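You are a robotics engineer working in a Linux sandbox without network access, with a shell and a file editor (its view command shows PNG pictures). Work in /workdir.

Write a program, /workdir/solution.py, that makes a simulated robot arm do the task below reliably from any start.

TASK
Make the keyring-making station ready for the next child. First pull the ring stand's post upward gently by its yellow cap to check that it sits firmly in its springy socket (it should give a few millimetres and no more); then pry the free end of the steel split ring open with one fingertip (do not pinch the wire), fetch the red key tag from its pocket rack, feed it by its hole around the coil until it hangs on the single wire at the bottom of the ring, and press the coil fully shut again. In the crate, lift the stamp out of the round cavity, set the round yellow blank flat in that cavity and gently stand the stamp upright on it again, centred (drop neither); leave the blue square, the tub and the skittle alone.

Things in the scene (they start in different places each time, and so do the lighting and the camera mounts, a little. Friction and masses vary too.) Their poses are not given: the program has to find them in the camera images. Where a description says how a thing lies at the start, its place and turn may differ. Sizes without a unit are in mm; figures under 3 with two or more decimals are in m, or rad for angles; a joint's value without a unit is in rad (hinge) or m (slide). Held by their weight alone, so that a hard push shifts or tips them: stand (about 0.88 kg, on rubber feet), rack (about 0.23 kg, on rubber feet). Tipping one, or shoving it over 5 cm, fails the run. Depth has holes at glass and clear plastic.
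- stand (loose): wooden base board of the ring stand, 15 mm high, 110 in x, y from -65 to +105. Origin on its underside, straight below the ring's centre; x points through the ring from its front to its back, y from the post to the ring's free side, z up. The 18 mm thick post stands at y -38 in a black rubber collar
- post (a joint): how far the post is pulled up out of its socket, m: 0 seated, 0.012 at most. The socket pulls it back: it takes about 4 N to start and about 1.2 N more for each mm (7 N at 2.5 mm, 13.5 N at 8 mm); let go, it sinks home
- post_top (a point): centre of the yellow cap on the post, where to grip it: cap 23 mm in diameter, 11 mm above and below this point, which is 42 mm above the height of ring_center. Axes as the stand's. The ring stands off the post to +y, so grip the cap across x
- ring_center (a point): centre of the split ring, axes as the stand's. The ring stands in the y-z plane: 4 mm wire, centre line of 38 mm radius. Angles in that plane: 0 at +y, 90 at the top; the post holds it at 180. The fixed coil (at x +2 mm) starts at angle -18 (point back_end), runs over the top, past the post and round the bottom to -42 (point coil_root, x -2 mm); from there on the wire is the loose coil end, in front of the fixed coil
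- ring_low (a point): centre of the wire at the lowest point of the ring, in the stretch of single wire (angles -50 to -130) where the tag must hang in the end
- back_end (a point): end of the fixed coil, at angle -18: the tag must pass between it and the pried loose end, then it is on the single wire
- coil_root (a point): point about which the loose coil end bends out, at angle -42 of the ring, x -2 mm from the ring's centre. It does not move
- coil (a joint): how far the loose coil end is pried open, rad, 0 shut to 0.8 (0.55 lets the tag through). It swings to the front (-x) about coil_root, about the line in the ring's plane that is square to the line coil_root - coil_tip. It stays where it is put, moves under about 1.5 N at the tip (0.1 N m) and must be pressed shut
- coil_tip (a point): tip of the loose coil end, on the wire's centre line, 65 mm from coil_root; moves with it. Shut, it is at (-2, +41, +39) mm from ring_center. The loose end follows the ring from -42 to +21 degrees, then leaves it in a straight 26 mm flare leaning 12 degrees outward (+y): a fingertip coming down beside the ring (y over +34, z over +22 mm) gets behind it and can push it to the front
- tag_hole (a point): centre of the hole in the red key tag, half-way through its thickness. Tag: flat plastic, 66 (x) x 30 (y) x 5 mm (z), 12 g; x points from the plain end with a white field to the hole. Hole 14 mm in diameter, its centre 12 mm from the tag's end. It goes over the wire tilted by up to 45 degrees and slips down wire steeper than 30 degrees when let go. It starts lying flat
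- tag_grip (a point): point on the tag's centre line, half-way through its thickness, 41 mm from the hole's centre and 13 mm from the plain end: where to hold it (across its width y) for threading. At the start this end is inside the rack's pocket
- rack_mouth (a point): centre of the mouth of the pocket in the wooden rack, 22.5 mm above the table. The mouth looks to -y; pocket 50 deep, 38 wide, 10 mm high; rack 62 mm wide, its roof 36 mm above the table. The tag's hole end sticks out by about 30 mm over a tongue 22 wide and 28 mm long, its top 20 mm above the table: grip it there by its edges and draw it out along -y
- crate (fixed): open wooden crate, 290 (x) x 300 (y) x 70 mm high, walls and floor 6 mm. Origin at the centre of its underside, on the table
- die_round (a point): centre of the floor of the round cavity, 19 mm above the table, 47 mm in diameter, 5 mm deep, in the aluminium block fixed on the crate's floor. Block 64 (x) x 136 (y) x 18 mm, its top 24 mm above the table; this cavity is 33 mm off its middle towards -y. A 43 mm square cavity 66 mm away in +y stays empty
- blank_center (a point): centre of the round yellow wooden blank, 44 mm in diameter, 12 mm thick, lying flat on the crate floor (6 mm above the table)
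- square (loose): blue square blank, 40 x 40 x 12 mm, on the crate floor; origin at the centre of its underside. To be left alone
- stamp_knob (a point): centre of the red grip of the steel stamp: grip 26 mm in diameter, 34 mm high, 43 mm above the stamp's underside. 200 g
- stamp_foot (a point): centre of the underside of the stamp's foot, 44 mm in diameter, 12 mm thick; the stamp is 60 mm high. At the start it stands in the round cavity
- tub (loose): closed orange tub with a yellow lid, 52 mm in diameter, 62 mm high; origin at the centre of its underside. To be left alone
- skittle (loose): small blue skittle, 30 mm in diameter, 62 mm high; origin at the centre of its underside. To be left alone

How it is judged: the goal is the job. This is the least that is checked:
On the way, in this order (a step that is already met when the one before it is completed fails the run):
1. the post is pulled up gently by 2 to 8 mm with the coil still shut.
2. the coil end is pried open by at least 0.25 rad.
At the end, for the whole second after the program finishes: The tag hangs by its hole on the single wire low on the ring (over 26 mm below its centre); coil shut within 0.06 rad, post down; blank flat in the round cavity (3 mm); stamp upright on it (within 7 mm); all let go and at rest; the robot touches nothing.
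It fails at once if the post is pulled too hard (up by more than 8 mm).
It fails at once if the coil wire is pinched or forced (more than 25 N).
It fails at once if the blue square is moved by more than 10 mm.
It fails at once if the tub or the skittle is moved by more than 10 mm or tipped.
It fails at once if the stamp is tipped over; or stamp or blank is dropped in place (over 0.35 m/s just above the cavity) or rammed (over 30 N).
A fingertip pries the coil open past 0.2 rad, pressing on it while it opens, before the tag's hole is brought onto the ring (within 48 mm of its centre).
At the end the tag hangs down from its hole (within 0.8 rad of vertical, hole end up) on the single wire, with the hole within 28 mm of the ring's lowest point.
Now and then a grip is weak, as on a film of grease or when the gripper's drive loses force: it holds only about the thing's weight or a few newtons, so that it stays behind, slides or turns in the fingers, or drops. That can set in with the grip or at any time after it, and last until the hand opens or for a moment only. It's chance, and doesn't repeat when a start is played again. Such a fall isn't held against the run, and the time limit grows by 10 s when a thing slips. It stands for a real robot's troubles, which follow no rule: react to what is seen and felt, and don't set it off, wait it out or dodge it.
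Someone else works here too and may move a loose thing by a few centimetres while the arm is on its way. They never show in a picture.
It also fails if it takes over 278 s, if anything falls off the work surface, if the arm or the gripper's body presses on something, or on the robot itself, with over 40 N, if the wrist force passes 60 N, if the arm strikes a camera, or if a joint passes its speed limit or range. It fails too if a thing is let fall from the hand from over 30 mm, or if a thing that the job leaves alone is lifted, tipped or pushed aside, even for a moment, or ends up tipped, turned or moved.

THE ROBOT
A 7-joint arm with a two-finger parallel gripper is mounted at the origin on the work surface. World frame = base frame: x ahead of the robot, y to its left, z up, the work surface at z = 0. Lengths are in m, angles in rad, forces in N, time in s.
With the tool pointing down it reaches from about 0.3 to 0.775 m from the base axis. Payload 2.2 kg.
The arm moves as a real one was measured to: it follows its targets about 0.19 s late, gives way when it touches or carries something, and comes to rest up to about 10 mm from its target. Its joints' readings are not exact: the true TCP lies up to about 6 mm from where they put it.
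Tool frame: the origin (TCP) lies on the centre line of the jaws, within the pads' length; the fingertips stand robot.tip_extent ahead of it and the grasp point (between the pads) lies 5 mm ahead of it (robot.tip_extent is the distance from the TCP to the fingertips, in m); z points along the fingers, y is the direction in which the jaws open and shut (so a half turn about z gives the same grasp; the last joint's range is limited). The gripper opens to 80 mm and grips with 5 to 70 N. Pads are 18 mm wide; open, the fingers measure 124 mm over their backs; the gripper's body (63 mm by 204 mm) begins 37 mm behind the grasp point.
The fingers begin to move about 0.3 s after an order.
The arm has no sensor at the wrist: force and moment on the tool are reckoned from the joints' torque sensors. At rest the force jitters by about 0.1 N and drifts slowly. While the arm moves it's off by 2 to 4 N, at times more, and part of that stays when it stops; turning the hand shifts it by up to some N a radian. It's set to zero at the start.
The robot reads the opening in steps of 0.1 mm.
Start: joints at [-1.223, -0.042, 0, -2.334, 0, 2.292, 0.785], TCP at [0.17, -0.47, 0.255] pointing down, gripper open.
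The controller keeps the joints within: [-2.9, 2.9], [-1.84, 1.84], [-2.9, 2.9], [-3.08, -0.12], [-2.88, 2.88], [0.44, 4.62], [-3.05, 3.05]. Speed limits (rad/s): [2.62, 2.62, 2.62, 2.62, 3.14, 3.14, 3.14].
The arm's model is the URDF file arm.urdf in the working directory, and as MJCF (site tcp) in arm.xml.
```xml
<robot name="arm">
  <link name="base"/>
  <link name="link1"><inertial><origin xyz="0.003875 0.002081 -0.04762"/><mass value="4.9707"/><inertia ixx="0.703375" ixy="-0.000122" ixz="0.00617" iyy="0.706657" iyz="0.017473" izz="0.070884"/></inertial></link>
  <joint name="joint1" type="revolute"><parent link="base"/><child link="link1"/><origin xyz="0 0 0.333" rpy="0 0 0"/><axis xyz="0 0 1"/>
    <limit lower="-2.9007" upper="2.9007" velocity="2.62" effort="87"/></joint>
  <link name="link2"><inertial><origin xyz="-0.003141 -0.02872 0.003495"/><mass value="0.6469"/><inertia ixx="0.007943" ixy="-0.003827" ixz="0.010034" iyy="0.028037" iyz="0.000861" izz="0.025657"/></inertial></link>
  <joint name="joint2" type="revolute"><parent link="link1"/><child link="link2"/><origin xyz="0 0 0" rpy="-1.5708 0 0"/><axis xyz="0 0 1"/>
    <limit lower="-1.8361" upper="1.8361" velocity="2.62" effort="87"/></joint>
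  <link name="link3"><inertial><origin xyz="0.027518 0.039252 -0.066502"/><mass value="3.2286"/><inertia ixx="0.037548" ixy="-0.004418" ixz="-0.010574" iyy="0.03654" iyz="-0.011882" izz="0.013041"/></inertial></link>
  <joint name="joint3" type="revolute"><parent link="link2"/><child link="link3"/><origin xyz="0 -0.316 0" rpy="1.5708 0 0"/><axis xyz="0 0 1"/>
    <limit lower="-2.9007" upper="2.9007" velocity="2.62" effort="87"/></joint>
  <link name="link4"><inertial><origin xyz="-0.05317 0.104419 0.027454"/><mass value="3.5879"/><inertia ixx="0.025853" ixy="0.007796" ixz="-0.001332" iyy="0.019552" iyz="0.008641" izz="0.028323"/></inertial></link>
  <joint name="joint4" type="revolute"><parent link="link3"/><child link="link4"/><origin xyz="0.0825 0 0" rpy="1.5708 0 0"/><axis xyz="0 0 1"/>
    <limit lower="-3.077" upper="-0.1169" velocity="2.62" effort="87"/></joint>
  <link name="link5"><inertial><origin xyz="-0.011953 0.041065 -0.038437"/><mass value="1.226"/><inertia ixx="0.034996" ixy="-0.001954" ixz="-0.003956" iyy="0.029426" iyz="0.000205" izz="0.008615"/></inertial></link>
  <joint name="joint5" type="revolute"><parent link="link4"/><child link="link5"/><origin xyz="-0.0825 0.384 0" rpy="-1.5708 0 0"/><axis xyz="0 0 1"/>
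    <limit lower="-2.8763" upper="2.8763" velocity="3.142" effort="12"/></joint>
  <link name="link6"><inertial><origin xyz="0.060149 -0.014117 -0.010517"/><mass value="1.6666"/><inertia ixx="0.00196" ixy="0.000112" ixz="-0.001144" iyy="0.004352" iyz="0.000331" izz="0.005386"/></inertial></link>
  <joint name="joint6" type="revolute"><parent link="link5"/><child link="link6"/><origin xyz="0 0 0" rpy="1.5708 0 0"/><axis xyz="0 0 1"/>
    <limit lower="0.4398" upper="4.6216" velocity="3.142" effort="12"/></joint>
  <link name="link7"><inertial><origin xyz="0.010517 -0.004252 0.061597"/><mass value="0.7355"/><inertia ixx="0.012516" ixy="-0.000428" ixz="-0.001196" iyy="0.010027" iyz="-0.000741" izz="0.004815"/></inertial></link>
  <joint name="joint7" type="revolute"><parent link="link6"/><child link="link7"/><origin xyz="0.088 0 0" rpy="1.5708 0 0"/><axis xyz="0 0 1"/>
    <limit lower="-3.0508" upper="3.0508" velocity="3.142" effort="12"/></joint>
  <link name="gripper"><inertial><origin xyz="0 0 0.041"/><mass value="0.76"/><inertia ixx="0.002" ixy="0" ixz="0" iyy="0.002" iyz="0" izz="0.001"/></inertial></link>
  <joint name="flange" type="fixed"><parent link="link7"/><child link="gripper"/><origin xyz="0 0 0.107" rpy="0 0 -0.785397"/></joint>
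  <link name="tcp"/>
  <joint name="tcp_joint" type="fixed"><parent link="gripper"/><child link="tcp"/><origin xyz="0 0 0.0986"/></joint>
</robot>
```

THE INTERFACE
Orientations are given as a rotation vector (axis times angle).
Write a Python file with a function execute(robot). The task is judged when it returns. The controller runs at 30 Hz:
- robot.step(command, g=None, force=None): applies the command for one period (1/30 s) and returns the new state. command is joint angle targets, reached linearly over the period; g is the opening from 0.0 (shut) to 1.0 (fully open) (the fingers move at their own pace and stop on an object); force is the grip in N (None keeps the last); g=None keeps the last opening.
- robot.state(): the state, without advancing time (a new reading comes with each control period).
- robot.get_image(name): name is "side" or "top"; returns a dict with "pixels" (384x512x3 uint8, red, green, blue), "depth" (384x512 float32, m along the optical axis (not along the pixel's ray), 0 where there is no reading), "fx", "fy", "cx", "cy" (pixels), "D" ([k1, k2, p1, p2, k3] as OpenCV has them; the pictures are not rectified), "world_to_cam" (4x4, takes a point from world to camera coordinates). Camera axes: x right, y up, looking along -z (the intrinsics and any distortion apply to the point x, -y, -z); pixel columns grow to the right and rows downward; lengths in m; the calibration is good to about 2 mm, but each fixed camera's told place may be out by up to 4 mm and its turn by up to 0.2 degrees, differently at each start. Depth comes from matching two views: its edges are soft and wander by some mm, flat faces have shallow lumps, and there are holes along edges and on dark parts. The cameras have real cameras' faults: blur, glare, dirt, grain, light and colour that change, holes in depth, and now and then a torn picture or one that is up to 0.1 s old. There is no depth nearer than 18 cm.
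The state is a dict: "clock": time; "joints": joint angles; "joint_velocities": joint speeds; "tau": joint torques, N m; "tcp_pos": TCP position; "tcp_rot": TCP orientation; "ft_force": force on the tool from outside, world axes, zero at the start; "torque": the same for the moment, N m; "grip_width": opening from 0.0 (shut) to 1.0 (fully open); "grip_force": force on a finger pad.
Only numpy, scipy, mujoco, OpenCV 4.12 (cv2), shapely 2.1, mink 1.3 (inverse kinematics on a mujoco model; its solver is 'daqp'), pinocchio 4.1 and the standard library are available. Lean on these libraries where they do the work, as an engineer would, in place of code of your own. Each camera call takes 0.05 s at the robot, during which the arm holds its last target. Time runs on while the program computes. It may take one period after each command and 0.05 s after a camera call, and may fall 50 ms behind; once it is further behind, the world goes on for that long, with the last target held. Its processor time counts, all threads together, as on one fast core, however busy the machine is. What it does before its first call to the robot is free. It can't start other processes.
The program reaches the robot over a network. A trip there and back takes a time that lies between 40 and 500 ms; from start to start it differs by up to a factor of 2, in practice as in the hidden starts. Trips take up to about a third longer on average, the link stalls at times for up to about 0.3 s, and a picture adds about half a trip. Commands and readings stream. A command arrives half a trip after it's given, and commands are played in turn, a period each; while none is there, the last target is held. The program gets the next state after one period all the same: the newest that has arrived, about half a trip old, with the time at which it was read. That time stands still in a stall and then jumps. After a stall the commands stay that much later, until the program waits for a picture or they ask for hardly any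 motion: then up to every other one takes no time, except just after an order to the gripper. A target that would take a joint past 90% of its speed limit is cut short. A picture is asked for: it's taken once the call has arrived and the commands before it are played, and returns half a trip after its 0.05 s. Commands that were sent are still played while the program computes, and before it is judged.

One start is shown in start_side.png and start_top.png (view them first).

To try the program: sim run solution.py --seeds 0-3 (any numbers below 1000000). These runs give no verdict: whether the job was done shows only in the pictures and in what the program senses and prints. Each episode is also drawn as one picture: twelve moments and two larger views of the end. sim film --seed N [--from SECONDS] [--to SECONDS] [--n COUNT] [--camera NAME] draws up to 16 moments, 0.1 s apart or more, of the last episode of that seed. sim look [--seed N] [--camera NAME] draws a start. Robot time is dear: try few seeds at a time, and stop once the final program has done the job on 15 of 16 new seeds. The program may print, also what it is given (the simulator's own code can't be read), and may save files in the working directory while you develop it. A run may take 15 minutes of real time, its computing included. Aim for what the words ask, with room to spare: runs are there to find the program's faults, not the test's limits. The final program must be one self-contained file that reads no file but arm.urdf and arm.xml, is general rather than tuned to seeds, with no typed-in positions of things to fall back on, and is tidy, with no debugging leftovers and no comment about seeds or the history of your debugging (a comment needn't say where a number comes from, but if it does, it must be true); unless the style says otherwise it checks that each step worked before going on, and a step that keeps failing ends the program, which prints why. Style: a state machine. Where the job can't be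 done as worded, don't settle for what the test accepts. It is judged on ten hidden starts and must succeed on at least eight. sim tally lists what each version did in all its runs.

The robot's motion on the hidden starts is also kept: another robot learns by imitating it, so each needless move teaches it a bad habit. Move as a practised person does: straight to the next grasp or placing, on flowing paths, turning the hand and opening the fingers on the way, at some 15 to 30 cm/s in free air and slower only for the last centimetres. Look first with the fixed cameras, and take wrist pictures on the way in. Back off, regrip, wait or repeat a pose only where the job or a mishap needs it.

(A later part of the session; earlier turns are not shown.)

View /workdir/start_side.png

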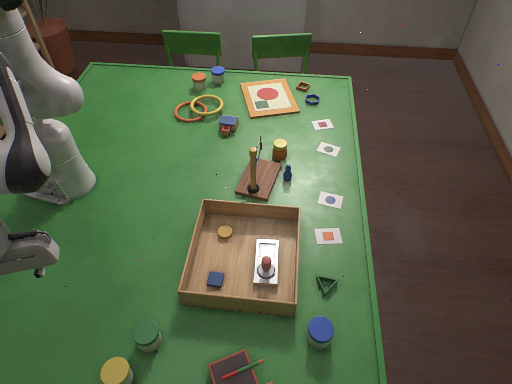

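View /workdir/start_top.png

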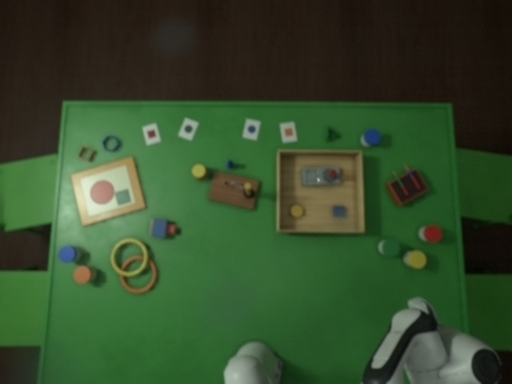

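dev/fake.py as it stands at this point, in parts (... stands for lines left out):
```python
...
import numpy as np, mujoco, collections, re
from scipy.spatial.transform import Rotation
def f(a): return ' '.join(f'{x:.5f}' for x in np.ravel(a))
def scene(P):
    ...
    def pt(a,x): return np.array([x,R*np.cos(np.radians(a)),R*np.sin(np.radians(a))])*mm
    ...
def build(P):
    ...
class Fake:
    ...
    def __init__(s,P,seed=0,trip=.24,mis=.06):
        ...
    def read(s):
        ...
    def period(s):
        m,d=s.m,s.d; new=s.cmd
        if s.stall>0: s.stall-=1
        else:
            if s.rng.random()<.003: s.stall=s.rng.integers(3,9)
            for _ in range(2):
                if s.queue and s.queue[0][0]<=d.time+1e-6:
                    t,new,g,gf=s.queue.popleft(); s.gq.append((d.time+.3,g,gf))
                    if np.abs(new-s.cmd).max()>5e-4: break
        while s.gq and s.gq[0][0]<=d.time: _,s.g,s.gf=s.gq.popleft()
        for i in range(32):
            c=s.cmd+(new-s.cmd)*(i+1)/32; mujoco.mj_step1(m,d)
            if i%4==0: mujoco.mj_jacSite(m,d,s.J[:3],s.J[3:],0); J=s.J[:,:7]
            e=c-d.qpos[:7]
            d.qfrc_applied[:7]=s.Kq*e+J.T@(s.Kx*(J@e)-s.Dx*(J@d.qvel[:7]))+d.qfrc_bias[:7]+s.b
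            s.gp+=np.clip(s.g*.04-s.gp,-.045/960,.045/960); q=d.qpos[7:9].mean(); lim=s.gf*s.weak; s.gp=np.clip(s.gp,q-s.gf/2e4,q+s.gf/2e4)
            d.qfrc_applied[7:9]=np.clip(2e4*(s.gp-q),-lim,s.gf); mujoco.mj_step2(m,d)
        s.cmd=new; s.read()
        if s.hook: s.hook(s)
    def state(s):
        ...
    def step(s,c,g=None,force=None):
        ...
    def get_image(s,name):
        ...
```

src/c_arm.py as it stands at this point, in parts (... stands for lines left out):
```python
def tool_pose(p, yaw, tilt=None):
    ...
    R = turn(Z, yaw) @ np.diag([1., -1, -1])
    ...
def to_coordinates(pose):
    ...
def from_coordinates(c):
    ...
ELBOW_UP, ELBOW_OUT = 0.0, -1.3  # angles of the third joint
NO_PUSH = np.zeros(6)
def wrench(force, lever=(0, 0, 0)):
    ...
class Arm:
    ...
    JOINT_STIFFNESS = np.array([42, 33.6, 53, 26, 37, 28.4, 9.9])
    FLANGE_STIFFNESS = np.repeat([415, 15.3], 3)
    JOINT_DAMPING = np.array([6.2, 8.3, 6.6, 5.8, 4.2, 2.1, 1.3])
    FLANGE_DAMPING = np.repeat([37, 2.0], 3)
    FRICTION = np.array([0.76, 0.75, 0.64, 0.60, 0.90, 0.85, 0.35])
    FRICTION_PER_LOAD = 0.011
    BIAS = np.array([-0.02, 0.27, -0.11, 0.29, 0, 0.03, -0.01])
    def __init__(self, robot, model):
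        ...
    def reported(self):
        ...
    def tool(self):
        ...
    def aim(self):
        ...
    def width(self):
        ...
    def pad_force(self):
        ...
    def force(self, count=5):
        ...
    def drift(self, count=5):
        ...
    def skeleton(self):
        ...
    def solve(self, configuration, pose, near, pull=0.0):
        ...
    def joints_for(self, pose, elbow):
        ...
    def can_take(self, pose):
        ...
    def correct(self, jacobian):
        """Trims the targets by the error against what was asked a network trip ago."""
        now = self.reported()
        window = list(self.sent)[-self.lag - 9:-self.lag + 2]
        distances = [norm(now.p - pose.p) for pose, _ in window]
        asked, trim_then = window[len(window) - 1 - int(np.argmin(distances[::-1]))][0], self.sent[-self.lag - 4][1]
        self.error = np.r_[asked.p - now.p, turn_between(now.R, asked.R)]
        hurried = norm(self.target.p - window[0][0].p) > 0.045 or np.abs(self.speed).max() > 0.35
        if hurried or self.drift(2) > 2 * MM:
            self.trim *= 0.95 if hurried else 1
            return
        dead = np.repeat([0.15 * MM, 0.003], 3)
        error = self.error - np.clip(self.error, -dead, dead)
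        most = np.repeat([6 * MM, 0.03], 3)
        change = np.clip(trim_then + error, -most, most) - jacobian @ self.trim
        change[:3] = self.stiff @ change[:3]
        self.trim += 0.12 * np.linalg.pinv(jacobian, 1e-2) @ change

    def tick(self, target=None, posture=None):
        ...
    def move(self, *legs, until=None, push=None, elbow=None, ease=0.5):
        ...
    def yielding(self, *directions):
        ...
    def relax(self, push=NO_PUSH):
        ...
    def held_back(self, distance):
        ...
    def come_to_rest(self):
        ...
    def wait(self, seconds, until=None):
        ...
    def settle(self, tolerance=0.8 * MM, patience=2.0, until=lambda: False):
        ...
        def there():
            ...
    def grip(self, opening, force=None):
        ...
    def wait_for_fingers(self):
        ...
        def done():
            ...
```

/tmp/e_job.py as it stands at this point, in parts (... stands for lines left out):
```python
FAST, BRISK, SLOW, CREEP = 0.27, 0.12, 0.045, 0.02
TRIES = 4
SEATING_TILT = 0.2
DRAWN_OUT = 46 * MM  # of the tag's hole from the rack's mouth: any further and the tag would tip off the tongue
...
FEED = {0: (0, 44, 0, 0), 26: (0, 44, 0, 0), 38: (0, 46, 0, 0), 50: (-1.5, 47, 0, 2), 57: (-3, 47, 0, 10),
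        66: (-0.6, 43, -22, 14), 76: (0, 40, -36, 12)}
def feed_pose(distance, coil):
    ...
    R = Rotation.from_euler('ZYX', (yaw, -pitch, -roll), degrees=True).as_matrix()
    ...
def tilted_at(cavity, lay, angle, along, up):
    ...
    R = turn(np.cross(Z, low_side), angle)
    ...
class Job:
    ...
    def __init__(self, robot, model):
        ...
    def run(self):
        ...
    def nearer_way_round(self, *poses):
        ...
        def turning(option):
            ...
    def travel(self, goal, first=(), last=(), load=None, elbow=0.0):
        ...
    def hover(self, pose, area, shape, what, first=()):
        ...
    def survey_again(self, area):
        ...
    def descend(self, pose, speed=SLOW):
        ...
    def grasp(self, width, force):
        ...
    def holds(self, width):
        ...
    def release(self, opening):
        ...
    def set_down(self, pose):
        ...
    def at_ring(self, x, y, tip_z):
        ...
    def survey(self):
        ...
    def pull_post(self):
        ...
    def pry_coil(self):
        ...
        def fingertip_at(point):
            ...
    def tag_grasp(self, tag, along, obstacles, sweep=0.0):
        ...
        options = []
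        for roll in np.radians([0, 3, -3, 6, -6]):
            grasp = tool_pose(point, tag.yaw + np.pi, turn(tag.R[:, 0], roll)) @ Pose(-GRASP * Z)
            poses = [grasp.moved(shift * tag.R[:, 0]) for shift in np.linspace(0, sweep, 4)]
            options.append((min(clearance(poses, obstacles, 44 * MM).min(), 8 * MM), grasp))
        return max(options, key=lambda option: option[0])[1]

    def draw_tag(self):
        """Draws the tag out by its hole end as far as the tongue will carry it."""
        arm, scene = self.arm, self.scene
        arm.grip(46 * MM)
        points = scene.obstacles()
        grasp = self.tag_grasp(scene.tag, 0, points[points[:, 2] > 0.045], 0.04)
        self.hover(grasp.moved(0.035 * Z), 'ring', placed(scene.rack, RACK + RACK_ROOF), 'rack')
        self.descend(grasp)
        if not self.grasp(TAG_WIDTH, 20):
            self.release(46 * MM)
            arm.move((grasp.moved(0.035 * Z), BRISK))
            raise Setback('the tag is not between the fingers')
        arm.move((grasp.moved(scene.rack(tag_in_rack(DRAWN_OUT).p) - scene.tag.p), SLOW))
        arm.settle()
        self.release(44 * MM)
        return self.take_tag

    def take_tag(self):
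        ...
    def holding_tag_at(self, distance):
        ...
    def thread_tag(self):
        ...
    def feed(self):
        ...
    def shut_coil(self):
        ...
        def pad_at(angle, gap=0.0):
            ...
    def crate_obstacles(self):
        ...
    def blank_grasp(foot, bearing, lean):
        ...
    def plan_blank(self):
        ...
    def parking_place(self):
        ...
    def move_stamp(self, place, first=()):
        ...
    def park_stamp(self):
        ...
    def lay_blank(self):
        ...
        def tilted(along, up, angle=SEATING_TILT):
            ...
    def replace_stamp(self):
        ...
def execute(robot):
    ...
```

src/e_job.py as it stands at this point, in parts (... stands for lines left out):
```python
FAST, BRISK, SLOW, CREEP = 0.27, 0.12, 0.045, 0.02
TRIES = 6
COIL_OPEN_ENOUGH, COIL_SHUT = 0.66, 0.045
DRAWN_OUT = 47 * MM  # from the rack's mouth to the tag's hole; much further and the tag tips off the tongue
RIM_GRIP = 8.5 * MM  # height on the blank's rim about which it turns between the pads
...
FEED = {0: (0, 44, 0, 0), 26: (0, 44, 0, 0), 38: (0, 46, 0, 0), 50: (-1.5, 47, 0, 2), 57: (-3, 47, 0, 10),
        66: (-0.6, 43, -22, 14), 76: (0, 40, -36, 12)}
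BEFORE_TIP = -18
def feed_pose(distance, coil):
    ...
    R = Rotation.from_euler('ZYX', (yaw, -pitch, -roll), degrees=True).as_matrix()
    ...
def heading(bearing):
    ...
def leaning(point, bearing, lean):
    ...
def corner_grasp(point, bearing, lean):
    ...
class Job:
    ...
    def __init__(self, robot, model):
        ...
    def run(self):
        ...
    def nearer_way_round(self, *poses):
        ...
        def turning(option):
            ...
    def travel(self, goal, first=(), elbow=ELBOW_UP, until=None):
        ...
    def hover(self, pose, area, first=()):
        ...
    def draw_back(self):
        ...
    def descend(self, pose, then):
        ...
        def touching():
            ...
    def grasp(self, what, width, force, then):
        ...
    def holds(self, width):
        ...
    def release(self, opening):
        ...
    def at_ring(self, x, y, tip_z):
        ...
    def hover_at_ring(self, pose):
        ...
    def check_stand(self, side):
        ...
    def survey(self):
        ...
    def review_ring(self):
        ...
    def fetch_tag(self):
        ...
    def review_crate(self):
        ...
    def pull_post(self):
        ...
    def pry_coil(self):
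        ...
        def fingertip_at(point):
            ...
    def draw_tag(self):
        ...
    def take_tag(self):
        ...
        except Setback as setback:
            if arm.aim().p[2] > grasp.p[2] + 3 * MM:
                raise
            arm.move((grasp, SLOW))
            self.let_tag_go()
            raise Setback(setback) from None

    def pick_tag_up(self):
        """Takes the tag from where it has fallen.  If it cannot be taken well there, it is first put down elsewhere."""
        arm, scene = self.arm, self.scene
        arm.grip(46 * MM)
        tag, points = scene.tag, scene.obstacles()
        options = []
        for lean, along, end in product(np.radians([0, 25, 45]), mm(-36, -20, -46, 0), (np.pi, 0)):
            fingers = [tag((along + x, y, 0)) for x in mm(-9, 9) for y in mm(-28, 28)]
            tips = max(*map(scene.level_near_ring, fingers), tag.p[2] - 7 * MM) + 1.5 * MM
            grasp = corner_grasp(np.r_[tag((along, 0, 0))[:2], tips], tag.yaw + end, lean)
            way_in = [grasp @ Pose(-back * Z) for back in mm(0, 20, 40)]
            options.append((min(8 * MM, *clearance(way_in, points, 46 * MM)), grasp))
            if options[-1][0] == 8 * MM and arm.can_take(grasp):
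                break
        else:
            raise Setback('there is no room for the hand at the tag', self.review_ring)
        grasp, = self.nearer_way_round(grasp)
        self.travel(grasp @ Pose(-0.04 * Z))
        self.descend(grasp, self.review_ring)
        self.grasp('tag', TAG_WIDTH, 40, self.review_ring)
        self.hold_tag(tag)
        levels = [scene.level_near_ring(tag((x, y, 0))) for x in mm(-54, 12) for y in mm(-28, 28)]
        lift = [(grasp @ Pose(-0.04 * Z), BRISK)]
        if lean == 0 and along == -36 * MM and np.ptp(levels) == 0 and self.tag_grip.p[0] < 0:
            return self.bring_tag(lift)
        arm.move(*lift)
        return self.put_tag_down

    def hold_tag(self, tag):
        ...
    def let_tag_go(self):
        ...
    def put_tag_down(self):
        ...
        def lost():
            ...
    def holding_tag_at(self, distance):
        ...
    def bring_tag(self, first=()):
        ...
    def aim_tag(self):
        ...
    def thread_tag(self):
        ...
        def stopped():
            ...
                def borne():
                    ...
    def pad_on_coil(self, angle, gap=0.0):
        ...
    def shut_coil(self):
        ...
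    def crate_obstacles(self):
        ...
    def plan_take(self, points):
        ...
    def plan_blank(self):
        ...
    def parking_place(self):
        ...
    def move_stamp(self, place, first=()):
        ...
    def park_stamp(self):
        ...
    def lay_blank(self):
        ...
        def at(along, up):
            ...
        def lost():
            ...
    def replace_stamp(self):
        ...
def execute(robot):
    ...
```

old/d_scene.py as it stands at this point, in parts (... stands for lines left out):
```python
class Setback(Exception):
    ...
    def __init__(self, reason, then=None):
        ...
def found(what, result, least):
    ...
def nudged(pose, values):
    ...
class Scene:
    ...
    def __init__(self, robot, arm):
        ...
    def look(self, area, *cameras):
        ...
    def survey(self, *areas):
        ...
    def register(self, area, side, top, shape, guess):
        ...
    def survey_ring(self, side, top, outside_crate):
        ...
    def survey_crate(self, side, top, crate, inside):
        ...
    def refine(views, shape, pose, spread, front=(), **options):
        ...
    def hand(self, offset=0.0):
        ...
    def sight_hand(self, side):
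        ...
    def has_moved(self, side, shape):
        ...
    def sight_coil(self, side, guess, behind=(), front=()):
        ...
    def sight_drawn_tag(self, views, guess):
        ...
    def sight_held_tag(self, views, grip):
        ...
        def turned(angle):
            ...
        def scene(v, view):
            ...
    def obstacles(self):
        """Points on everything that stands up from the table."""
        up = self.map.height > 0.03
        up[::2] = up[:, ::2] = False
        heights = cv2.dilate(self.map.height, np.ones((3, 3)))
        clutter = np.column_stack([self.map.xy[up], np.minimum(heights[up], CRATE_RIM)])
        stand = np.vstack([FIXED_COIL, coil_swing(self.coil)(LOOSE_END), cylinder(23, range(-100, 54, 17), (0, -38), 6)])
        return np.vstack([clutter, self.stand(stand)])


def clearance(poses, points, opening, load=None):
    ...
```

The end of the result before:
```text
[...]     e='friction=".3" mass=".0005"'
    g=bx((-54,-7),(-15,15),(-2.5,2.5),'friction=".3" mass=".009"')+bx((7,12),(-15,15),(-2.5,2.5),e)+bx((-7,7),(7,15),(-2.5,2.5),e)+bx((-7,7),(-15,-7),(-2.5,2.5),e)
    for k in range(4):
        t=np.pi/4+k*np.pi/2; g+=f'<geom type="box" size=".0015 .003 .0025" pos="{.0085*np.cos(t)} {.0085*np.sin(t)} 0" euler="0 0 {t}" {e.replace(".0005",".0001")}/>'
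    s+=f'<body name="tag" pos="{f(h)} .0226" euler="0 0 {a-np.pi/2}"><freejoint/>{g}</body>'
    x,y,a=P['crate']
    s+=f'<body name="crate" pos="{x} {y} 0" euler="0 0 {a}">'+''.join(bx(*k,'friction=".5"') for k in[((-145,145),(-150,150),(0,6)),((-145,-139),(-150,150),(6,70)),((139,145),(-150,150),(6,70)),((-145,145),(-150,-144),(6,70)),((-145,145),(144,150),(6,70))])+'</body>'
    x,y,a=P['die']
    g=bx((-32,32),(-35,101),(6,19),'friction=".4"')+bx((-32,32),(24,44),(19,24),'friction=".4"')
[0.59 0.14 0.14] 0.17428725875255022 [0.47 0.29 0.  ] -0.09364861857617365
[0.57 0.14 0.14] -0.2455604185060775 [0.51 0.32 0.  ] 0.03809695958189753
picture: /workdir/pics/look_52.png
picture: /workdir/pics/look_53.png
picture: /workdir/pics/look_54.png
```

```bash
cd /workdir && export OMP_NUM_THREADS=1 OPENBLAS_NUM_THREADS=1 && python - <<'E'
exec(open('dev/ed.py').read())
s=open('dev/fake.py').read()
a=s.index("        if s.stall>0: s.stall-=1"); b=s.index("        while s.gq and")
s=s[:a]+'''        if s.stall>0: s.stall-=1
        elif s.rng.random()<.004: s.stall=s.rng.integers(3,10); s.cut=d.time
        for _ in range(2):
            if s.queue and s.queue[0][0]<=(s.cut if s.stall else d.time)+1e-6:
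                t,new,g,gf=s.queue.popleft(); s.gq.append((d.time+.3,g,gf))
                if np.abs(new-s.cmd).max()>5e-4: break
'''+s[b:]
open('dev/fake.py','w').write(s)
sub(C,"[-self.lag - 9:","[-self.lag - 11:")
between(J,"    def draw_tag(self","    def pick_tag_up",'''    def rack_grasp(self, out, pull, leans):
        """Grasp on the tag's edges, `out` from the rack's mouth, from which the hand can draw back by `pull`.

        The hand rolls or leans a little if its body would meet something beside the rack.
        """
        rack, tall = self.scene.rack, self.scene.obstacles()
        tall = tall[tall[:, 2] > 0.045]
        across, inward, _ = rack.R.T
        point = rack(tag_in_rack(out).p) + (TIP - GRASP - 3 * MM) * Z
        options = [tool_pose(point, rack.yaw + np.pi / 2, turn(inward, roll) @ turn(across, -lean)) @ Pose(-GRASP * Z)
                   for lean, roll in np.radians(list(product(leans, (0, 3, -3, 6, -6))))]
        way = np.linspace(0, -pull * inward, 4)
        return max(options, key=lambda pose: min(8 * MM, *clearance([pose.moved(shift) for shift in way], tall, 46 * MM)))

    def draw_tag(self):
        """Draws the tag out by its hole end as far as the tongue will carry it."""
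        arm, scene = self.arm, self.scene
        arm.grip(46 * MM)
        pull = max(DRAWN_OUT - scene.hole_out, 0)
        grasp = self.rack_grasp(HOLE_OUT, pull + 3 * MM, (0, 8))
        if scene.has_moved(self.hover(grasp.moved(0.035 * Z), 'ring'), placed(scene.rack, RACK + RACK_ROOF)):
            raise Setback('the rack has been moved', self.review_ring)
        self.descend(grasp, self.review_ring)
        if pull > 5 * MM:
            self.grasp('tag', TAG_WIDTH, 20, self.review_ring)
            arm.move((grasp.moved(-pull * scene.rack.R[:, 1]), SLOW))
            arm.settle()
            scene.hole_out, came = DRAWN_OUT, self.holds(TAG_WIDTH)
            self.release(44 * MM)
            if not came:
                raise Setback('the tag has stayed behind', self.review_ring)
        return self.take_tag

    def take_tag(self):
        """Slides the fingers back towards the tag's plain end, takes it there and brings it to the ring."""
        arm, scene = self.arm, self.scene
        pull = 25 * MM
        grasp = self.rack_grasp(13.5 * MM, pull + 3 * MM, (0,))
        arm.move((grasp, SLOW))
        arm.settle()
        self.grasp('tag', TAG_WIDTH, 40, self.review_ring)
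        self.hold_tag(scene.rack @ tag_in_rack(scene.hole_out - 2 * MM))
        out = grasp.moved(-pull * scene.rack.R[:, 1])
        try:
            return self.bring_tag([(out, 0.06), (out.moved(0.008 * Z), 0.06), (out.moved(0.025 * Z), BRISK)])
        except Setback as setback:
            if arm.aim().p[2] > grasp.p[2] + 3 * MM:
                raise
            arm.move((grasp, SLOW))
            self.let_tag_go()
            raise Setback(setback) from None

''')
sub(S,"stand = np.vstack([FIXED_COIL, coil_swing(self.coil)(LOOSE_END), cyl","loose = coil_swing(self.coil)(LOOSE_END)\n        stand = np.vstack([FIXED_COIL, loose, (loose[1:] + loose[:-1]) / 2, cyl")
E
sed -n 30,50p dev/fake.py | grep -o "gripper.*" | cut -c1-900;  timeout 900 python dev/tf.py 0 12 1 v | cut -c1-250 | grep -v "^tag\|^stand\|^blank\|^park\|^stamp\|^arc [01]\|The st"| head -90
```

```text
== 0  OK t=77 {'post': 3.25, 'coil': 0.77, 'tilt': 0.31, 'q7': 1.14, 'qv': 1.3, 'q4': 2.6, 'q3': 1.24, 'q5': 0.71, 'q6': 3.48} tag [ -4.08   1.36 -42.36] coil -0.001 rack 0 sq 0 moved [-0.05 -2.46]
   {'fL-ring': 60.3, 'fR-ring': 61.9, 'coil-fL': 2.0, 'ring-tag': 4.8, 'coil-fR': 3.6, 'blank-die': 11.2, 'blank-stamp': 11.1}
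The post gives 3.9 mm at about 8 N.
arc 5 1 [ 58.  92. 126. 160. 178. 170. 163.] 153 2.5
== 1  OK t=86 {'post': 3.12, 'coil': 0.76, 'tilt': 0.21, 'q7': 1.18, 'qv': 1.13, 'q4': 2.51, 'q3': 1.21, 'q5': 0.67, 'q6': 3.59} tag [  1.26   0.05 -42.04] coil -0.001 rack 0 sq 0 moved [-0.36 -2.23]
   {'fL-ring': 61.0, 'fR-ring': 62.1, 'coil-fL': 1.9, 'ring-tag': 4.7, 'coil-fR': 3.7, 'blank-die': 10.9, 'blank-stamp': 10.8}
The post gives 3.5 mm at about 8 N.
arc 2 0 [220. 240. 226. 197. 169. 140. 111.] 111 1.9
== 2  OK t=79 {'post': 2.74, 'coil': 0.77, 'tilt': 0.43, 'q7': 2.37, 'qv': 1.03, 'q4': 2.6, 'q3': 1.21, 'q5': 0.3, 'q6': 3.57} tag [ -2.9    1.17 -42.57] coil -0.001 rack 0 sq 0 moved [ 0.43 -0.87]
   {'fR-ring': 62.8, 'fL-ring': 60.6, 'coil-fL': 2.1, 'ring-tag': 5.1, 'coil-fR': 3.8, 'blank-die': 11.3, 'blank-stamp': 11.1}
The post gives 4.4 mm at about 8 N.
arc 5 3 [208. 215. 206. 196. 180. 164.  85.] 68 1.2
== 3  OK t=82 {'post': 2.36, 'coil': 0.75, 'tilt': 0.27, 'q7': 1.16, 'qv': 1.16, 'q4': 2.59, 'q3': 1.28, 'q5': 0.76, 'q6': 3.97} tag [ -3.25   2.11 -42.66] coil -0.001 rack 0 sq 0 moved [-1.65 -0.59]
   {'fR-ring': 62.4, 'fL-ring': 60.3, 'coil-fL': 2.0, 'ring-tag': 4.1, 'coil-fR': 3.0, 'blank-die': 11.5, 'blank-stamp': 11.4}
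The post gives 5.4 mm at about 8 N.
arc 3 1 [ 58.  84. 111. 137. 163. 171. 165.] 157 2.9
== 4  OK t=79 {'post': 3.18, 'coil': 0.79, 'tilt': 0.06, 'q7': 2.14, 'qv': 1.36, 'q4': 2.82, 'q3': 1.42, 'q5': 0.47, 'q6': 4.0} tag [ -2.21  -1.41 -42.72] coil -0.001 rack 0 sq 0 moved [-0.57 -0.91]
   {'fL-ring': 60.6, 'fR-ring': 60.7, 'coil-fL': 1.9, 'ring-tag': 5.0, 'coil-fR': 4.3, 'blank-die': 10.8, 'blank-stamp': 10.7}
The post gives 3.4 mm at about 8 N.
arc 5 4 [ 58. 105. 153. 200. 199. 180. 161.] 152 3.7
== 5  OK t=85 {'post': 3.21, 'coil': 0.78, 'tilt': 0.12, 'q7': 1.31, 'qv': 1.15, 'q4': 2.55, 'q3': 1.23, 'q5': 0.53, 'q6': 3.61} tag [ -2.65  -1.39 -42.65] coil -0.001 rack 0 sq 0 moved [-0.07 -0.4 ]
   {'fR-ring': 62.1, 'fL-ring': 60.4, 'coil-fL': 1.9, 'ring-tag': 5.4, 'coil-fR': 3.5, 'blank-die': 11.9, 'blank-stamp': 11.8}
The post gives 3.7 mm at about 8 N.
arc 2 0 [220. 238. 212. 187. 162. 136. 111.] 111 1.9
== 6  OK t=81 {'post': 3.11, 'coil': 0.77, 'tilt': 0.31, 'q7': 1.14, 'qv': 1.3, 'q4': 2.6, 'q3': 1.24, 'q5': 0.71, 'q6': 3.49} tag [ -1.05  -0.01 -42.78] coil -0.001 rack 0 sq 0 moved [-0.98 -1.87]
   {'fR-ring': 62.1, 'fL-ring': 61.5, 'coil-fL': 2.0, 'ring-tag': 3.9, 'coil-fR': 5.3, 'blank-die': 6.5, 'blank-stamp': 6.4}
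The post gives 3.3 mm at about 8 N.
arc 5 1 [ 58.  92. 127. 161. 179. 170. 162.] 152 2.5
== 7  OK t=79 {'post': 3.26, 'coil': 0.78, 'tilt': 0.24, 'q7': 1.17, 'qv': 1.16, 'q4': 2.51, 'q3': 1.2, 'q5': 0.67, 'q6': 3.61} tag [ -3.31  -0.04 -42.36] coil -0.001 rack 0 sq 0 moved [-0.17 -1.27]
   {'fR-ring': 62.4, 'fL-ring': 60.3, 'coil-fL': 2.0, 'ring-tag': 3.9, 'coil-fR': 2.7, 'blank-die': 11.3, 'blank-stamp': 11.2}
The post gives 3.7 mm at about 8 N.
arc 2 0 [220. 239. 226. 197. 169. 140. 111.] 111 1.9
== 8  OK t=87 {'post': 2.87, 'coil': 0.76, 'tilt': 0.27, 'q7': 2.38, 'qv': 1.03, 'q4': 2.6, 'q3': 1.21, 'q5': 0.3, 'q6': 3.56} tag [ -1.74   2.69 -42.68] coil -0.001 rack 0 sq 0 moved [-0.53 -1.64]
   {'fL-ring': 60.5, 'fR-ring': 62.5, 'coil-fL': 2.1, 'ring-tag': 4.6, 'coil-fR': 3.6, 'blank-die': 8.9, 'blank-stamp': 8.8}
The post gives 3.5 mm at about 8 N.
arc 5 3 [208. 215. 206. 197. 180. 164.  85.] 68 1.2
arc 2 0 [220. 238. 224. 195. 167. 139. 111.] 111 2.0
== 9  OK t=82 {'post': 3.37, 'coil': 0.77, 'tilt': 0.05, 'q7': 1.15, 'qv': 1.16, 'q4': 2.6, 'q3': 1.28, 'q5': 0.75, 'q6': 3.96} tag [ -2.69   2.47 -42.78] coil -0.000 rack 0 sq 0 moved [-0.01  0.32]
   {'fL-ring': 60.4, 'fR-ring': 61.4, 'coil-fL': 2.1, 'ring-tag': 4.4, 'coil-fR': 4.2, 'blank-die': 11.6, 'blank-stamp': 11.4}
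The post gives 3.5 mm at about 8 N.
arc 3 1 [ 58.  84. 110. 136. 162. 169. 162.] 154 2.9
== 10  OK t=81 {'post': 2.99, 'coil': 0.8, 'tilt': 0.14, 'q7': 2.13, 'qv': 1.34, 'q4': 2.82, 'q3': 1.43, 'q5': 0.47, 'q6': 3.99} tag [ -2.82   1.24 -42.79] coil -0.001 rack 0 sq 0 moved [-0.09 -0.18]
   {'fL-ring': 60.7, 'fR-ring': 60.9, 'coil-fL': 1.9, 'ring-tag': 5.5, 'coil-fR': 3.9, 'blank-die': 10.0, 'blank-stamp': 9.9}
The post gives 3.3 mm at about 8 N.
arc 5 4 [ 58. 106. 155. 203. 201. 182. 163.] 154 3.7
== 11  OK t=81 {'post': 2.44, 'coil': 0.77, 'tilt': 0.25, 'q7': 1.32, 'qv': 1.15, 'q4': 2.55, 'q3': 1.23, 'q5': 0.52, 'q6': 3.63} tag [ -3.74   0.33 -42.42] coil -0.001 rack 0 sq 0 moved [-0.67 -0.89]
   {'fR-ring': 62.0, 'fL-ring': 60.2, 'coil-fL': 2.0, 'ring-tag': 3.7, 'coil-fR': 4.1, 'blank-die': 11.9, 'blank-stamp': 11.8}
The post gives 4.9 mm at about 8 N.
arc 2 0 [220. 237. 211. 186. 161. 136. 111.] 111 1.9
```

```bash
cd /workdir && export OMP_NUM_THREADS=1 OPENBLAS_NUM_THREADS=1 && timeout 3000 python dev/tf.py 100 148 1 v > /tmp/o.txt; grep -v "^tag \[\|^stand\|^blank\|^park\|^stamp\|^arc \|The st\|The post" /tmp/o.txt | sed "s/{'post.*'q6': [0-9.]*}//" | cut -c1-220 | head -230
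```

```text
== 100 (4, 0.2, 99.0, 1.0) FAIL ['blank', 'stamp'] t=91  tag [ -1.55  -2.06 -42.72] coil 0.000 rack 0 sq 0 moved [-1.39 -0.81]
   {'fL-ring': 60.8, 'fR-ring': 60.1, 'coil-fL': 2.1, 'ring-tag': 5.7, 'coil-fR': 2.7}
36 s, thread_tag: the tag has not gone onto the wire
WEAK at 69.7
71 s, lay_blank: the blank has slipped
73 s, lay_blank: the blank has been moved
79 s, lay_blank: the blank has been moved
82 s, lay_blank: there is no room for the hand at the blank
85 s, lay_blank: there is no room for the hand at the blank
87 s, lay_blank: there is no room for the hand at the blank
Giving up: lay_blank has been tried 6 times.
== 101 (1, 0.9, 99.0, 1.2) OK t=85  tag [ -4.48  -0.55 -42.09] coil -0.001 rack 0 sq 0 moved [-0.12 -0.95]
   {'fR-ring': 62.1, 'fL-ring': 60.9, 'coil-fL': 1.9, 'ring-tag': 5.4, 'coil-fR': 3.8, 'blank-die': 10.0, 'blank-stamp': 9.9}
WEAK at 22.3
== 102 (2, 0.3, 99.0, 0.9) OK t=87  tag [ -1.49  -2.87 -42.7 ] coil -0.001 rack 0 sq 0 moved [-2.37 -1.07]
   {'fL-ring': 60.8, 'fR-ring': 61.1, 'coil-fL': 2.0, 'ring-tag': 5.8, 'coil-fR': 4.2, 'blank-die': 9.3, 'blank-stamp': 9.2}
WEAK at 28.8
30 s, take_tag: the tag is slipping
== 103 (3, 0.1, 99.0, 0.7) OK t=89  tag [ -0.81   0.01 -42.79] coil -0.001 rack 0 sq 0 moved [-1.4  -0.16]
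   {'fL-ring': 60.9, 'fR-ring': 61.1, 'coil-fL': 2.0, 'ring-tag': 4.3, 'coil-fR': 3.4, 'blank-die': 8.8, 'blank-stamp': 8.7}
WEAK at 53.1
56 s, park_stamp: the stamp has slipped
== 104 (4, 0.6, 99.0, 1.1) OK t=86  tag [  0.06   0.17 -42.5 ] coil -0.001 rack 0 sq 0 moved [-1.27 -2.  ]
   {'fL-ring': 61.9, 'fR-ring': 61.8, 'coil-fL': 2.0, 'coil-gripper': 4.9, 'ring-tag': 4.7, 'coil-fR': 3.3, 'blank-die': 11.2, 'blank-stamp': 11.1}
WEAK at 60.7
62 s, lay_blank: the blank has slipped
== 105 (1, 0.1, 99.0, 0.7) OK t=81  tag [ -0.29   2.12 -42.58] coil -0.001 rack 0 sq 0 moved [-0.86 -0.12]
   {'fL-ring': 60.9, 'fR-ring': 61.3, 'coil-fL': 1.9, 'ring-tag': 5.3, 'coil-fR': 3.3, 'blank-die': 11.6, 'blank-stamp': 11.5}
WEAK at 20.9
== 106 (3, 1.9, 99.0, 0.7) OK t=86  tag [ -3.38   1.91 -42.64] coil -0.001 rack 0 sq 0 moved [-1.38 -0.75]
   {'fL-ring': 61.0, 'fR-ring': 60.9, 'coil-fL': 1.8, 'ring-tag': 6.6, 'coil-fR': 4.5, 'blank-die': 11.3, 'blank-stamp': 11.2}
WEAK at 53.9
56 s, park_stamp: the stamp has slipped
== 107 (0, 1.5, 99.0, 0.7) OK t=92  tag [ -4.15  -1.04 -42.21] coil -0.001 rack 0 sq 0 moved [-0.78 -1.42]
   {'fL-ring': 60.8, 'fR-ring': 62.1, 'coil-fL': 1.9, 'ring-tag': 4.8, 'coil-fR': 3.3, 'blank-die': 12.3, 'blank-stamp': 12.2}
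WEAK at 8.5
11 s, pull_post: the cap has slipped
== 108 (0, 1.1, 0.25, 0.7) OK t=87  tag [  0.31  -0.58 -42.44] coil -0.001 rack 0 sq 0 moved [-0.26 -3.2 ]
   {'fL-ring': 60.9, 'fR-ring': 62.1, 'coil-fL': 2.0, 'ring-tag': 5.8, 'coil-fR': 4.2, 'blank-die': 11.1, 'blank-stamp': 11.0}
WEAK at 7.6
9 s, pull_post: the cap has slipped
== 109 (3, 3.0, 99.0, 0.7) OK t=84  tag [  0.86   0.03 -42.48] coil -0.001 rack 0 sq 0 moved [-0.21 -1.38]
   {'fR-ring': 62.1, 'fL-ring': 60.4, 'coil-fL': 2.0, 'ring-tag': 4.0, 'coil-fR': 3.9, 'blank-die': 11.4, 'blank-stamp': 11.3}
WEAK at 54.7
57 s, park_stamp: the stamp has slipped
== 110 (3, 2.0, 99.0, 1.2) OK t=88  tag [ -3.61  -0.91 -42.42] coil -0.000 rack 0 sq 0 moved [ 1.43 -1.3 ]
   {'fR-ring': 63.0, 'fL-ring': 60.4, 'coil-fL': 2.0, 'coil-gripper': 5.2, 'ring-tag': 4.9, 'coil-fR': 3.9, 'blank-die': 11.6, 'blank-stamp': 11.4}
WEAK at 55.2
58 s, park_stamp: the stamp has slipped
== 111 (2, 0.1, 0.25, 0.7) OK t=85  tag [ -1.75   2.15 -42.7 ] coil -0.001 rack 0 sq 0 moved [-0.27 -0.14]
   {'fR-ring': 62.1, 'fL-ring': 60.4, 'coil-fL': 2.0, 'ring-tag': 5.6, 'coil-fR': 3.6, 'blank-die': 11.6, 'blank-stamp': 11.5}
WEAK at 26.6
28 s, take_tag: the tag is slipping
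== 112 (1, 0.4, 99.0, 0.9) OK t=82  tag [ -1.91   2.13 -42.84] coil -0.000 rack 0 sq 0 moved [-2.6  -0.59]
   {'fL-ring': 60.6, 'fR-ring': 61.8, 'coil-fL': 2.0, 'ring-tag': 5.1, 'coil-fR': 3.1, 'blank-die': 7.6, 'blank-stamp': 7.4}
WEAK at 20.9
== 113 (1, 0.1, 0.25, 1.3) OK t=84  tag [ -2.18   2.07 -42.65] coil -0.001 rack 0 sq 0 moved [-4.03 -1.51]
   {'fL-ring': 61.6, 'fR-ring': 82.3, 'coil-fL': 1.9, 'ring-tag': 4.3, 'coil-fR': 2.2, 'blank-die': 12.4, 'blank-stamp': 12.3}
WEAK at 22.3
== 114 (0, 2.1, 0.25, 1.1) OK t=93  tag [ -1.95   2.14 -42.67] coil -0.001 rack 0 sq 0 moved [-3.05 -1.76]
   {'fL-ring': 62.3, 'fR-ring': 62.6, 'coil-fL': 2.0, 'ring-tag': 5.0, 'coil-fR': 2.3, 'blank-die': 10.9, 'blank-stamp': 10.7}
WEAK at 9.0
12 s, pull_post: the cap has slipped
== 115 (3, 3.3, 99.0, 0.7) OK t=87  tag [ -1.04  -1.54 -42.73] coil -0.001 rack 0 sq 0 moved [-0.81 -1.56]
   {'fL-ring': 61.7, 'fR-ring': 61.3, 'coil-fL': 2.0, 'ring-tag': 4.7, 'coil-fR': 3.8, 'blank-die': 11.1, 'blank-stamp': 11.0}
WEAK at 56.6
58 s, park_stamp: the stamp has slipped
== 116 (1, 0.4, 99.0, 1.0) OK t=88  tag [ -3.18   1.39 -42.43] coil 0.003 rack 0 sq 0 moved [-2.03 -2.12]
   {'fL-ring': 60.6, 'fR-ring': 61.3, 'coil-fL': 2.0, 'coil-tag': 0.6, 'ring-tag': 5.0, 'coil-fR': 2.2, 'blank-die': 10.7, 'blank-stamp': 10.5}
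WEAK at 23.6
== 117 (0, 1.1, 99.0, 0.8) OK t=85  tag [ -1.67   2.06 -42.83] coil -0.000 rack 0 sq 0 moved [ 0.37 -0.71]
   {'fR-ring': 62.5, 'fL-ring': 60.3, 'coil-fL': 1.9, 'coil-tag': 2.1, 'ring-tag': 5.0, 'coil-fR': 4.1, 'blank-die': 10.9, 'blank-stamp': 10.8}
WEAK at 7.7
10 s, pull_post: the cap has slipped
== 118 (2, 2.6, 0.25, 0.6) FAIL ['tag', 'coil', 'blank', 'stamp'] t=51  tag [ -38.28   70.64 -109.58] coil 0.788 rack 0 sq 0 moved [-0.73 -0.56]
   {'fL-ring': 61.1, 'fR-ring': 60.9, 'coil-fL': 1.9}
WEAK at 27.2
27 s, take_tag: the tag is slipping
tag at [0.49 0.19 0.03] [0.37 0.19 0.91]
32 s, pick_tag_up: there is no room for the hand at the tag
tag at [0.49 0.19 0.03] [0.37 0.19 0.91]
40 s, pick_tag_up: the tag is not between the fingers
tag at [0.49 0.19 0.03] [0.39 0.15 0.91]
43 s, pick_tag_up: there is no room for the hand at the tag
tag at [0.49 0.19 0.03] [0.39 0.15 0.91]
45 s, pick_tag_up: there is no room for the hand at the tag
tag at [0.49 0.19 0.03] [0.39 0.15 0.91]
48 s, pick_tag_up: there is no room for the hand at the tag
tag at [0.49 0.19 0.03] [0.39 0.15 0.91]
50 s, pick_tag_up: there is no room for the hand at the tag
Giving up: review_ring has been tried 6 times.
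== 119 (2, 1.7, 99.0, 0.6) FAIL ['tag', 'coil', 'blank', 'stamp'] t=72  tag [-148.17   79.89 -132.4 ] coil 0.786 rack 2 sq 0 moved [-1.67  0.3 ]
   {'fL-ring': 60.9, 'fR-ring': 60.4, 'coil-fL': 1.9, 'fR-rack': 31.5}
WEAK at 28.1
28 s, take_tag: the tag is slipping
tag at [0.47 0.22 0.  ] [0. 0. 1.]
36 s, pick_tag_up: a finger met something on the way down
tag at [0.47 0.22 0.  ] [0. 0. 1.]
43 s, pick_tag_up: a finger met something on the way down
tag at [0.47 0.22 0.  ] [0. 0. 1.]
50 s, pick_tag_up: a finger met something on the way down
tag at [0.47 0.22 0.  ] [0. 0. 1.]
57 s, pick_tag_up: a finger met something on the way down
tag at [0.47 0.22 0.  ] [0. 0. 1.]
64 s, pick_tag_up: a finger met something on the way down
tag at [0.47 0.22 0.  ] [0. 0. 1.]
71 s, pick_tag_up: a finger met something on the way down
Giving up: review_ring has been tried 6 times.
== 120 (1, 1.0, 99.0, 1.0) OK t=84  tag [ -2.79   1.81 -42.82] coil -0.001 rack 0 sq 0 moved [-1.35 -0.64]
   {'fL-ring': 61.7, 'fR-ring': 61.7, 'coil-fL': 1.9, 'ring-tag': 5.1, 'coil-fR': 3.7, 'blank-die': 7.9, 'blank-stamp': 7.8}
WEAK at 22.6
== 121 (1, 1.2, 99.0, 1.2) OK t=83  tag [ -0.88   1.01 -42.71] coil -0.000 rack 0 sq 0 moved [-0.07 -1.32]
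   {'fR-ring': 62.5, 'fL-ring': 60.5, 'coil-fL': 1.8, 'ring-tag': 4.0, 'coil-fR': 2.5, 'blank-die': 8.9, 'blank-stamp': 8.8}
WEAK at 22.3
== 122 (5, 0.8, 99.0, 1.0) OK t=87  tag [ -2.95   0.12 -42.64] coil -0.001 rack 0 sq 0 moved [ 0.91 -3.51]
   {'fR-ring': 62.6, 'fL-ring': 60.3, 'coil-fL': 1.9, 'coil-tag': 0.3, 'ring-tag': 5.8, 'coil-fR': 4.2, 'blank-die': 8.7, 'blank-stamp': 8.6}
WEAK at 72.1
75 s, replace_stamp: the stamp has slipped
== 123 (0, 0.6, 99.0, 1.2) OK t=83  tag [ -1.42   2.14 -42.73] coil -0.000 rack 0 sq 0 moved [ 4.44 -2.22]
   {'fR-ring': 63.3, 'fL-ring': 60.9, 'coil-fL': 2.0, 'ring-tag': 4.7, 'coil-fR': 4.2, 'blank-die': 11.4, 'blank-stamp': 11.3}
WEAK at 7.1
9 s, pull_post: the cap has slipped
== 124 (5, 3.0, 0.25, 1.3) OK t=88  tag [  0.32   1.81 -42.44] coil 0.011 rack 0 sq 0 moved [-1.72 -0.66]
   {'fL-ring': 61.4, 'fR-ring': 61.1, 'coil-fL': 1.8, 'ring-tag': 7.1, 'coil-fR': 2.6, 'blank-die': 12.0, 'blank-stamp': 11.9}
WEAK at 80.2
83 s, replace_stamp: the stamp has slipped
== 125 (2, 2.2, 99.0, 1.1) OK t=95  tag [ -1.6   -1.1  -42.84] coil -0.001 rack 0 sq 0 moved [ 0.31 -0.48]
   {'fR-ring': 62.6, 'fL-ring': 60.4, 'coil-fL': 2.0, 'ring-tag': 4.7, 'coil-fR': 4.0, 'blank-die': 11.4, 'blank-stamp': 11.3}
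WEAK at 27.6
28 s, take_tag: the tag is slipping
tag at [0.44 0.18 0.  ] [ 0.  0. -1.]
== 126 (1, 0.5, 99.0, 0.7) OK t=85  tag [ -1.5    0.41 -42.73] coil -0.001 rack 0 sq 0 moved [-2.53 -0.74]
   {'fL-ring': 60.8, 'fR-ring': 60.9, 'coil-fL': 2.0, 'ring-tag': 6.7, 'coil-fR': 3.0, 'blank-die': 11.7, 'blank-stamp': 11.5}
WEAK at 23.1
== 127 (3, 0.1, 0.25, 1.0) OK t=93  tag [ -2.23  -0.4  -42.84] coil -0.000 rack 0 sq 0 moved [-2.92 -0.21]
   {'fL-ring': 60.8, 'fR-ring': 61.8, 'coil-fL': 2.0, 'ring-tag': 4.5, 'coil-fR': 3.3, 'blank-die': 10.9, 'blank-stamp': 10.8}
WEAK at 54.3
57 s, park_stamp: the stamp has slipped
== 128 (4, 2.2, 99.0, 1.0) OK t=87  tag [ -1.33  -1.68 -42.76] coil -0.000 rack 0 sq 0 moved [-0.76 -2.47]
   {'fR-ring': 61.8, 'fL-ring': 60.6, 'coil-fL': 2.0, 'ring-tag': 3.9, 'coil-fR': 4.0, 'blank-die': 11.6, 'blank-stamp': 11.5}
WEAK at 65.9
70 s, lay_blank: the blank may not lie in the cavity
== 129 (3, 3.6, 99.0, 1.2) OK t=90  tag [ -3.79  -0.24 -42.28] coil -0.000 rack 0 sq 0 moved [-2.18 -0.1 ]
   {'fL-ring': 60.7, 'fR-ring': 61.3, 'coil-fL': 2.0, 'ring-tag': 4.6, 'coil-fR': 3.2, 'blank-die': 10.7, 'blank-stamp': 10.6}
WEAK at 59.0
61 s, park_stamp: the stamp has slipped
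== 130 (4, 1.5, 0.25, 0.9) OK t=95  tag [ -0.82  -0.25 -42.79] coil -0.001 rack 0 sq 0 moved [-0.53 -1.62]
   {'fR-ring': 61.3, 'fL-ring': 60.7, 'coil-fL': 2.0, 'ring-tag': 6.1, 'coil-fR': 3.4, 'blank-die': 9.1, 'blank-stamp': 9.0}
WEAK at 64.8
66 s, lay_blank: the blank has slipped
== 131 (2, 2.1, 99.0, 1.3) OK t=95  tag [ -0.98   1.46 -42.8 ] coil -0.001 rack 0 sq 0 moved [-0.25 -1.79]
   {'fR-ring': 61.6, 'fL-ring': 60.9, 'coil-fL': 2.0, 'ring-tag': 5.0, 'coil-fR': 3.5, 'blank-die': 11.1, 'blank-stamp': 11.0}
WEAK at 29.6
30 s, take_tag: the tag is slipping
tag at [0.41 0.13 0.  ] [0. 0. 1.]
== 132 (5, 0.4, 99.0, 1.0) OK t=95  tag [ -3.93  -0.18 -42.23] coil -0.001 rack 0 sq 0 moved [-0.27 -1.69]
   {'fR-ring': 74.5, 'fL-ring': 60.6, 'coil-fL': 2.1, 'ring-tag': 4.9, 'coil-fR': 3.2, 'blank-die': 11.2, 'blank-stamp': 11.1}
WEAK at 78.3
81 s, replace_stamp: the stamp has slipped
== 133 (3, 2.3, 0.25, 0.8) OK t=86  tag [ -2.8   -1.63 -42.58] coil -0.001 rack 0 sq 0 moved [-1.25  0.12]
   {'fL-ring': 61.4, 'fR-ring': 62.1, 'coil-fL': 1.9, 'ring-tag': 4.3, 'coil-fR': 3.4, 'blank-die': 10.1, 'blank-stamp': 10.0}
WEAK at 54.6
57 s, park_stamp: the stamp has slipped
== 134 (4, 3.9, 0.25, 1.2) OK t=88  tag [ -2.54  -1.13 -42.76] coil -0.001 rack 0 sq 0 moved [ 0.49 -1.28]
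   {'fL-ring': 60.4, 'fR-ring': 62.4, 'coil-fL': 2.0, 'coil-gripper': 5.7, 'ring-tag': 4.3, 'coil-fR': 4.6, 'blank-die': 11.4, 'blank-stamp': 11.3}
WEAK at 67.6
70 s, lay_blank: the blank may not lie in the cavity
== 135 (2, 3.6, 99.0, 0.7) OK t=85  tag [  3.08   0.08 -40.72] coil -0.001 rack 0 sq 0 moved [-3.51 -1.99]
   {'fL-ring': 61.7, 'fR-ring': 61.5, 'coil-fL': 2.0, 'coil-tag': 0.2, 'ring-tag': 0.4, 'coil-fR': 3.5, 'blank-die': 10.3, 'blank-stamp': 10.2}
WEAK at 32.6
34 s, aim_tag: the tag does not sit well in the fingers
tag at [0.59 0.14 0.09] [0.8  0.6  0.01]
== 136 (5, 0.0, 99.0, 1.0) OK t=90  tag [ -2.37   2.02 -42.82] coil -0.001 rack 0 sq 0 moved [-0.   -1.65]
   {'fR-ring': 62.9, 'fL-ring': 60.3, 'coil-fL': 2.0, 'coil-tag': 1.9, 'ring-tag': 7.5, 'coil-fR': 3.5, 'blank-die': 11.8, 'blank-stamp': 11.6}
WEAK at 75.5
78 s, replace_stamp: the stamp has slipped
== 137 (2, 7.5, 99.0, 0.9) OK t=91  tag [ -2.27   1.24 -42.71] coil -0.001 rack 0 sq 0 moved [-0.82 -0.93]
   {'fL-ring': 61.2, 'fR-ring': 61.8, 'coil-fL': 1.9, 'coil-tag': 0.2, 'ring-tag': 0.2, 'coil-fR': 2.9, 'blank-die': 10.1, 'blank-stamp': 10.0}
WEAK at 35.2
41 s, thread_tag: the tag has slipped on the wire
tag at [0.61 0.13 0.09] [0.96 0.27 0.02]
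== 138 (3, 2.2, 0.25, 1.0) OK t=90  tag [  0.87   0.73 -42.35] coil -0.001 rack 0 sq 0 moved [-3.33 -2.35]
   {'fL-ring': 61.2, 'fR-ring': 61.7, 'coil-fL': 2.0, 'ring-tag': 4.6, 'coil-fR': 2.6, 'blank-die': 9.5, 'blank-stamp': 9.3}
WEAK at 57.7
61 s, park_stamp: the stamp has slipped
== 139 (2, 0.6, 0.25, 0.7) OK t=81  tag [ -0.59  -1.95 -42.75] coil -0.001 rack 0 sq 0 moved [-1.04 -0.77]
   {'fR-ring': 62.0, 'fL-ring': 60.8, 'coil-fL': 2.0, 'ring-tag': 5.4, 'coil-fR': 4.1, 'blank-die': 11.4, 'blank-stamp': 11.3}
WEAK at 25.4
27 s, take_tag: the tag is slipping
== 140 (3, 0.9, 99.0, 1.0) OK t=86  tag [ -1.88  -1.5  -42.81] coil -0.001 rack 0 sq 0 moved [-2.59 -0.16]
   {'fL-ring': 61.5, 'fR-ring': 62.2, 'coil-fL': 1.9, 'coil-gripper': 3.5, 'coil-tag': 2.0, 'ring-tag': 5.3, 'coil-fR': 4.2, 'blank-die': 11.3, 'blank-stamp': 11.2}
WEAK at 53.5
57 s, park_stamp: the stamp has slipped
== 141 (2, 2.2, 99.0, 1.0) OK t=103  tag [ -0.4    3.39 -42.61] coil -0.000 rack 0 sq 0 moved [-2.43 -1.25]
   {'fL-ring': 61.3, 'fR-ring': 62.3, 'coil-fL': 2.0, 'ring-tag': 6.3, 'coil-fR': 3.4, 'blank-die': 12.0, 'blank-stamp': 11.9}
WEAK at 27.8
28 s, take_tag: the tag is slipping
tag at [0.45 0.21 0.  ] [ 0. -0. -1.]
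tag at [0.4  0.14 0.  ] [ 0. -0. -1.]
== 142 (0, 0.1, 99.0, 1.2) OK t=116  tag [ -3.6    1.99 -42.56] coil -0.000 rack 0 sq 0 moved [-3.48 -3.42]
   {'fR-ring': 62.5, 'fL-ring': 60.2, 'coil-fL': 2.3, 'ring-tag': 5.6, 'coil-fR': 2.7, 'blank-die': 11.8, 'blank-stamp': 11.6}
WEAK at 7.1
9 s, pull_post: the cap has slipped
17 s, pull_post: the cap has slipped
33 s, pry_coil: the coil is not open far enough
== 143 (5, 2.0, 0.25, 1.2) OK t=86  tag [ -0.02   1.99 -42.52] coil -0.000 rack 0 sq 0 moved [-1.45 -0.55]
   {'fL-ring': 60.9, 'fR-ring': 61.9, 'coil-fL': 2.0, 'ring-tag': 4.3, 'coil-fR': 3.4, 'blank-die': 10.8, 'blank-stamp': 10.6}
WEAK at 78.8
81 s, replace_stamp: the stamp has slipped
== 144 (1, 0.1, 99.0, 0.7) OK t=77  tag [ -1.53   2.12 -42.8 ] coil 0.000 rack 0 sq 0 moved [-1.29 -0.05]
   {'fL-ring': 60.8, 'fR-ring': 60.8, 'coil-fL': 1.9, 'coil-gripper': 1.8, 'ring-tag': 5.7, 'coil-fR': 2.4, 'blank-die': 11.3, 'blank-stamp': 11.2}
WEAK at 19.7
== 145 (3, 3.5, 0.25, 1.1) OK t=82  tag [ -0.37   1.61 -42.6 ] coil -0.001 rack 0 sq 0 moved [-1.74 -1.97]
   {'fL-ring': 83.9, 'fR-ring': 62.5, 'coil-fL': 2.0, 'ring-tag': 3.8, 'coil-fR': 3.3, 'blank-die': 9.5, 'blank-stamp': 9.4}
WEAK at 53.3
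55 s, park_stamp: the stamp has slipped
== 146 (5, 1.4, 99.0, 0.7) OK t=95  tag [ -3.36  -0.14 -42.39] coil -0.001 rack 0 sq 0 moved [-0.56 -1.61]
   {'fR-ring': 62.4, 'fL-ring': 60.5, 'coil-fL': 2.0, 'ring-tag': 4.6, 'coil-fR': 4.1, 'blank-die': 11.2, 'blank-stamp': 11.1}
WEAK at 74.8
77 s, replace_stamp: the stamp has slipped
78 s, replace_stamp: the stamp has been moved
== 147 (0, 1.7, 99.0, 0.8) OK t=89  tag [ -1.34   1.28 -42.74] coil -0.001 rack 0 sq 0 moved [ 0.17 -0.1 ]
   {'fR-ring': 62.4, 'fL-ring': 62.2, 'coil-fL': 2.0, 'ring-tag': 5.3, 'coil-fR': 2.7, 'blank-die': 11.7, 'blank-stamp': 11.6}
WEAK at 8.6
11 s, pull_post: the cap has slipped
```

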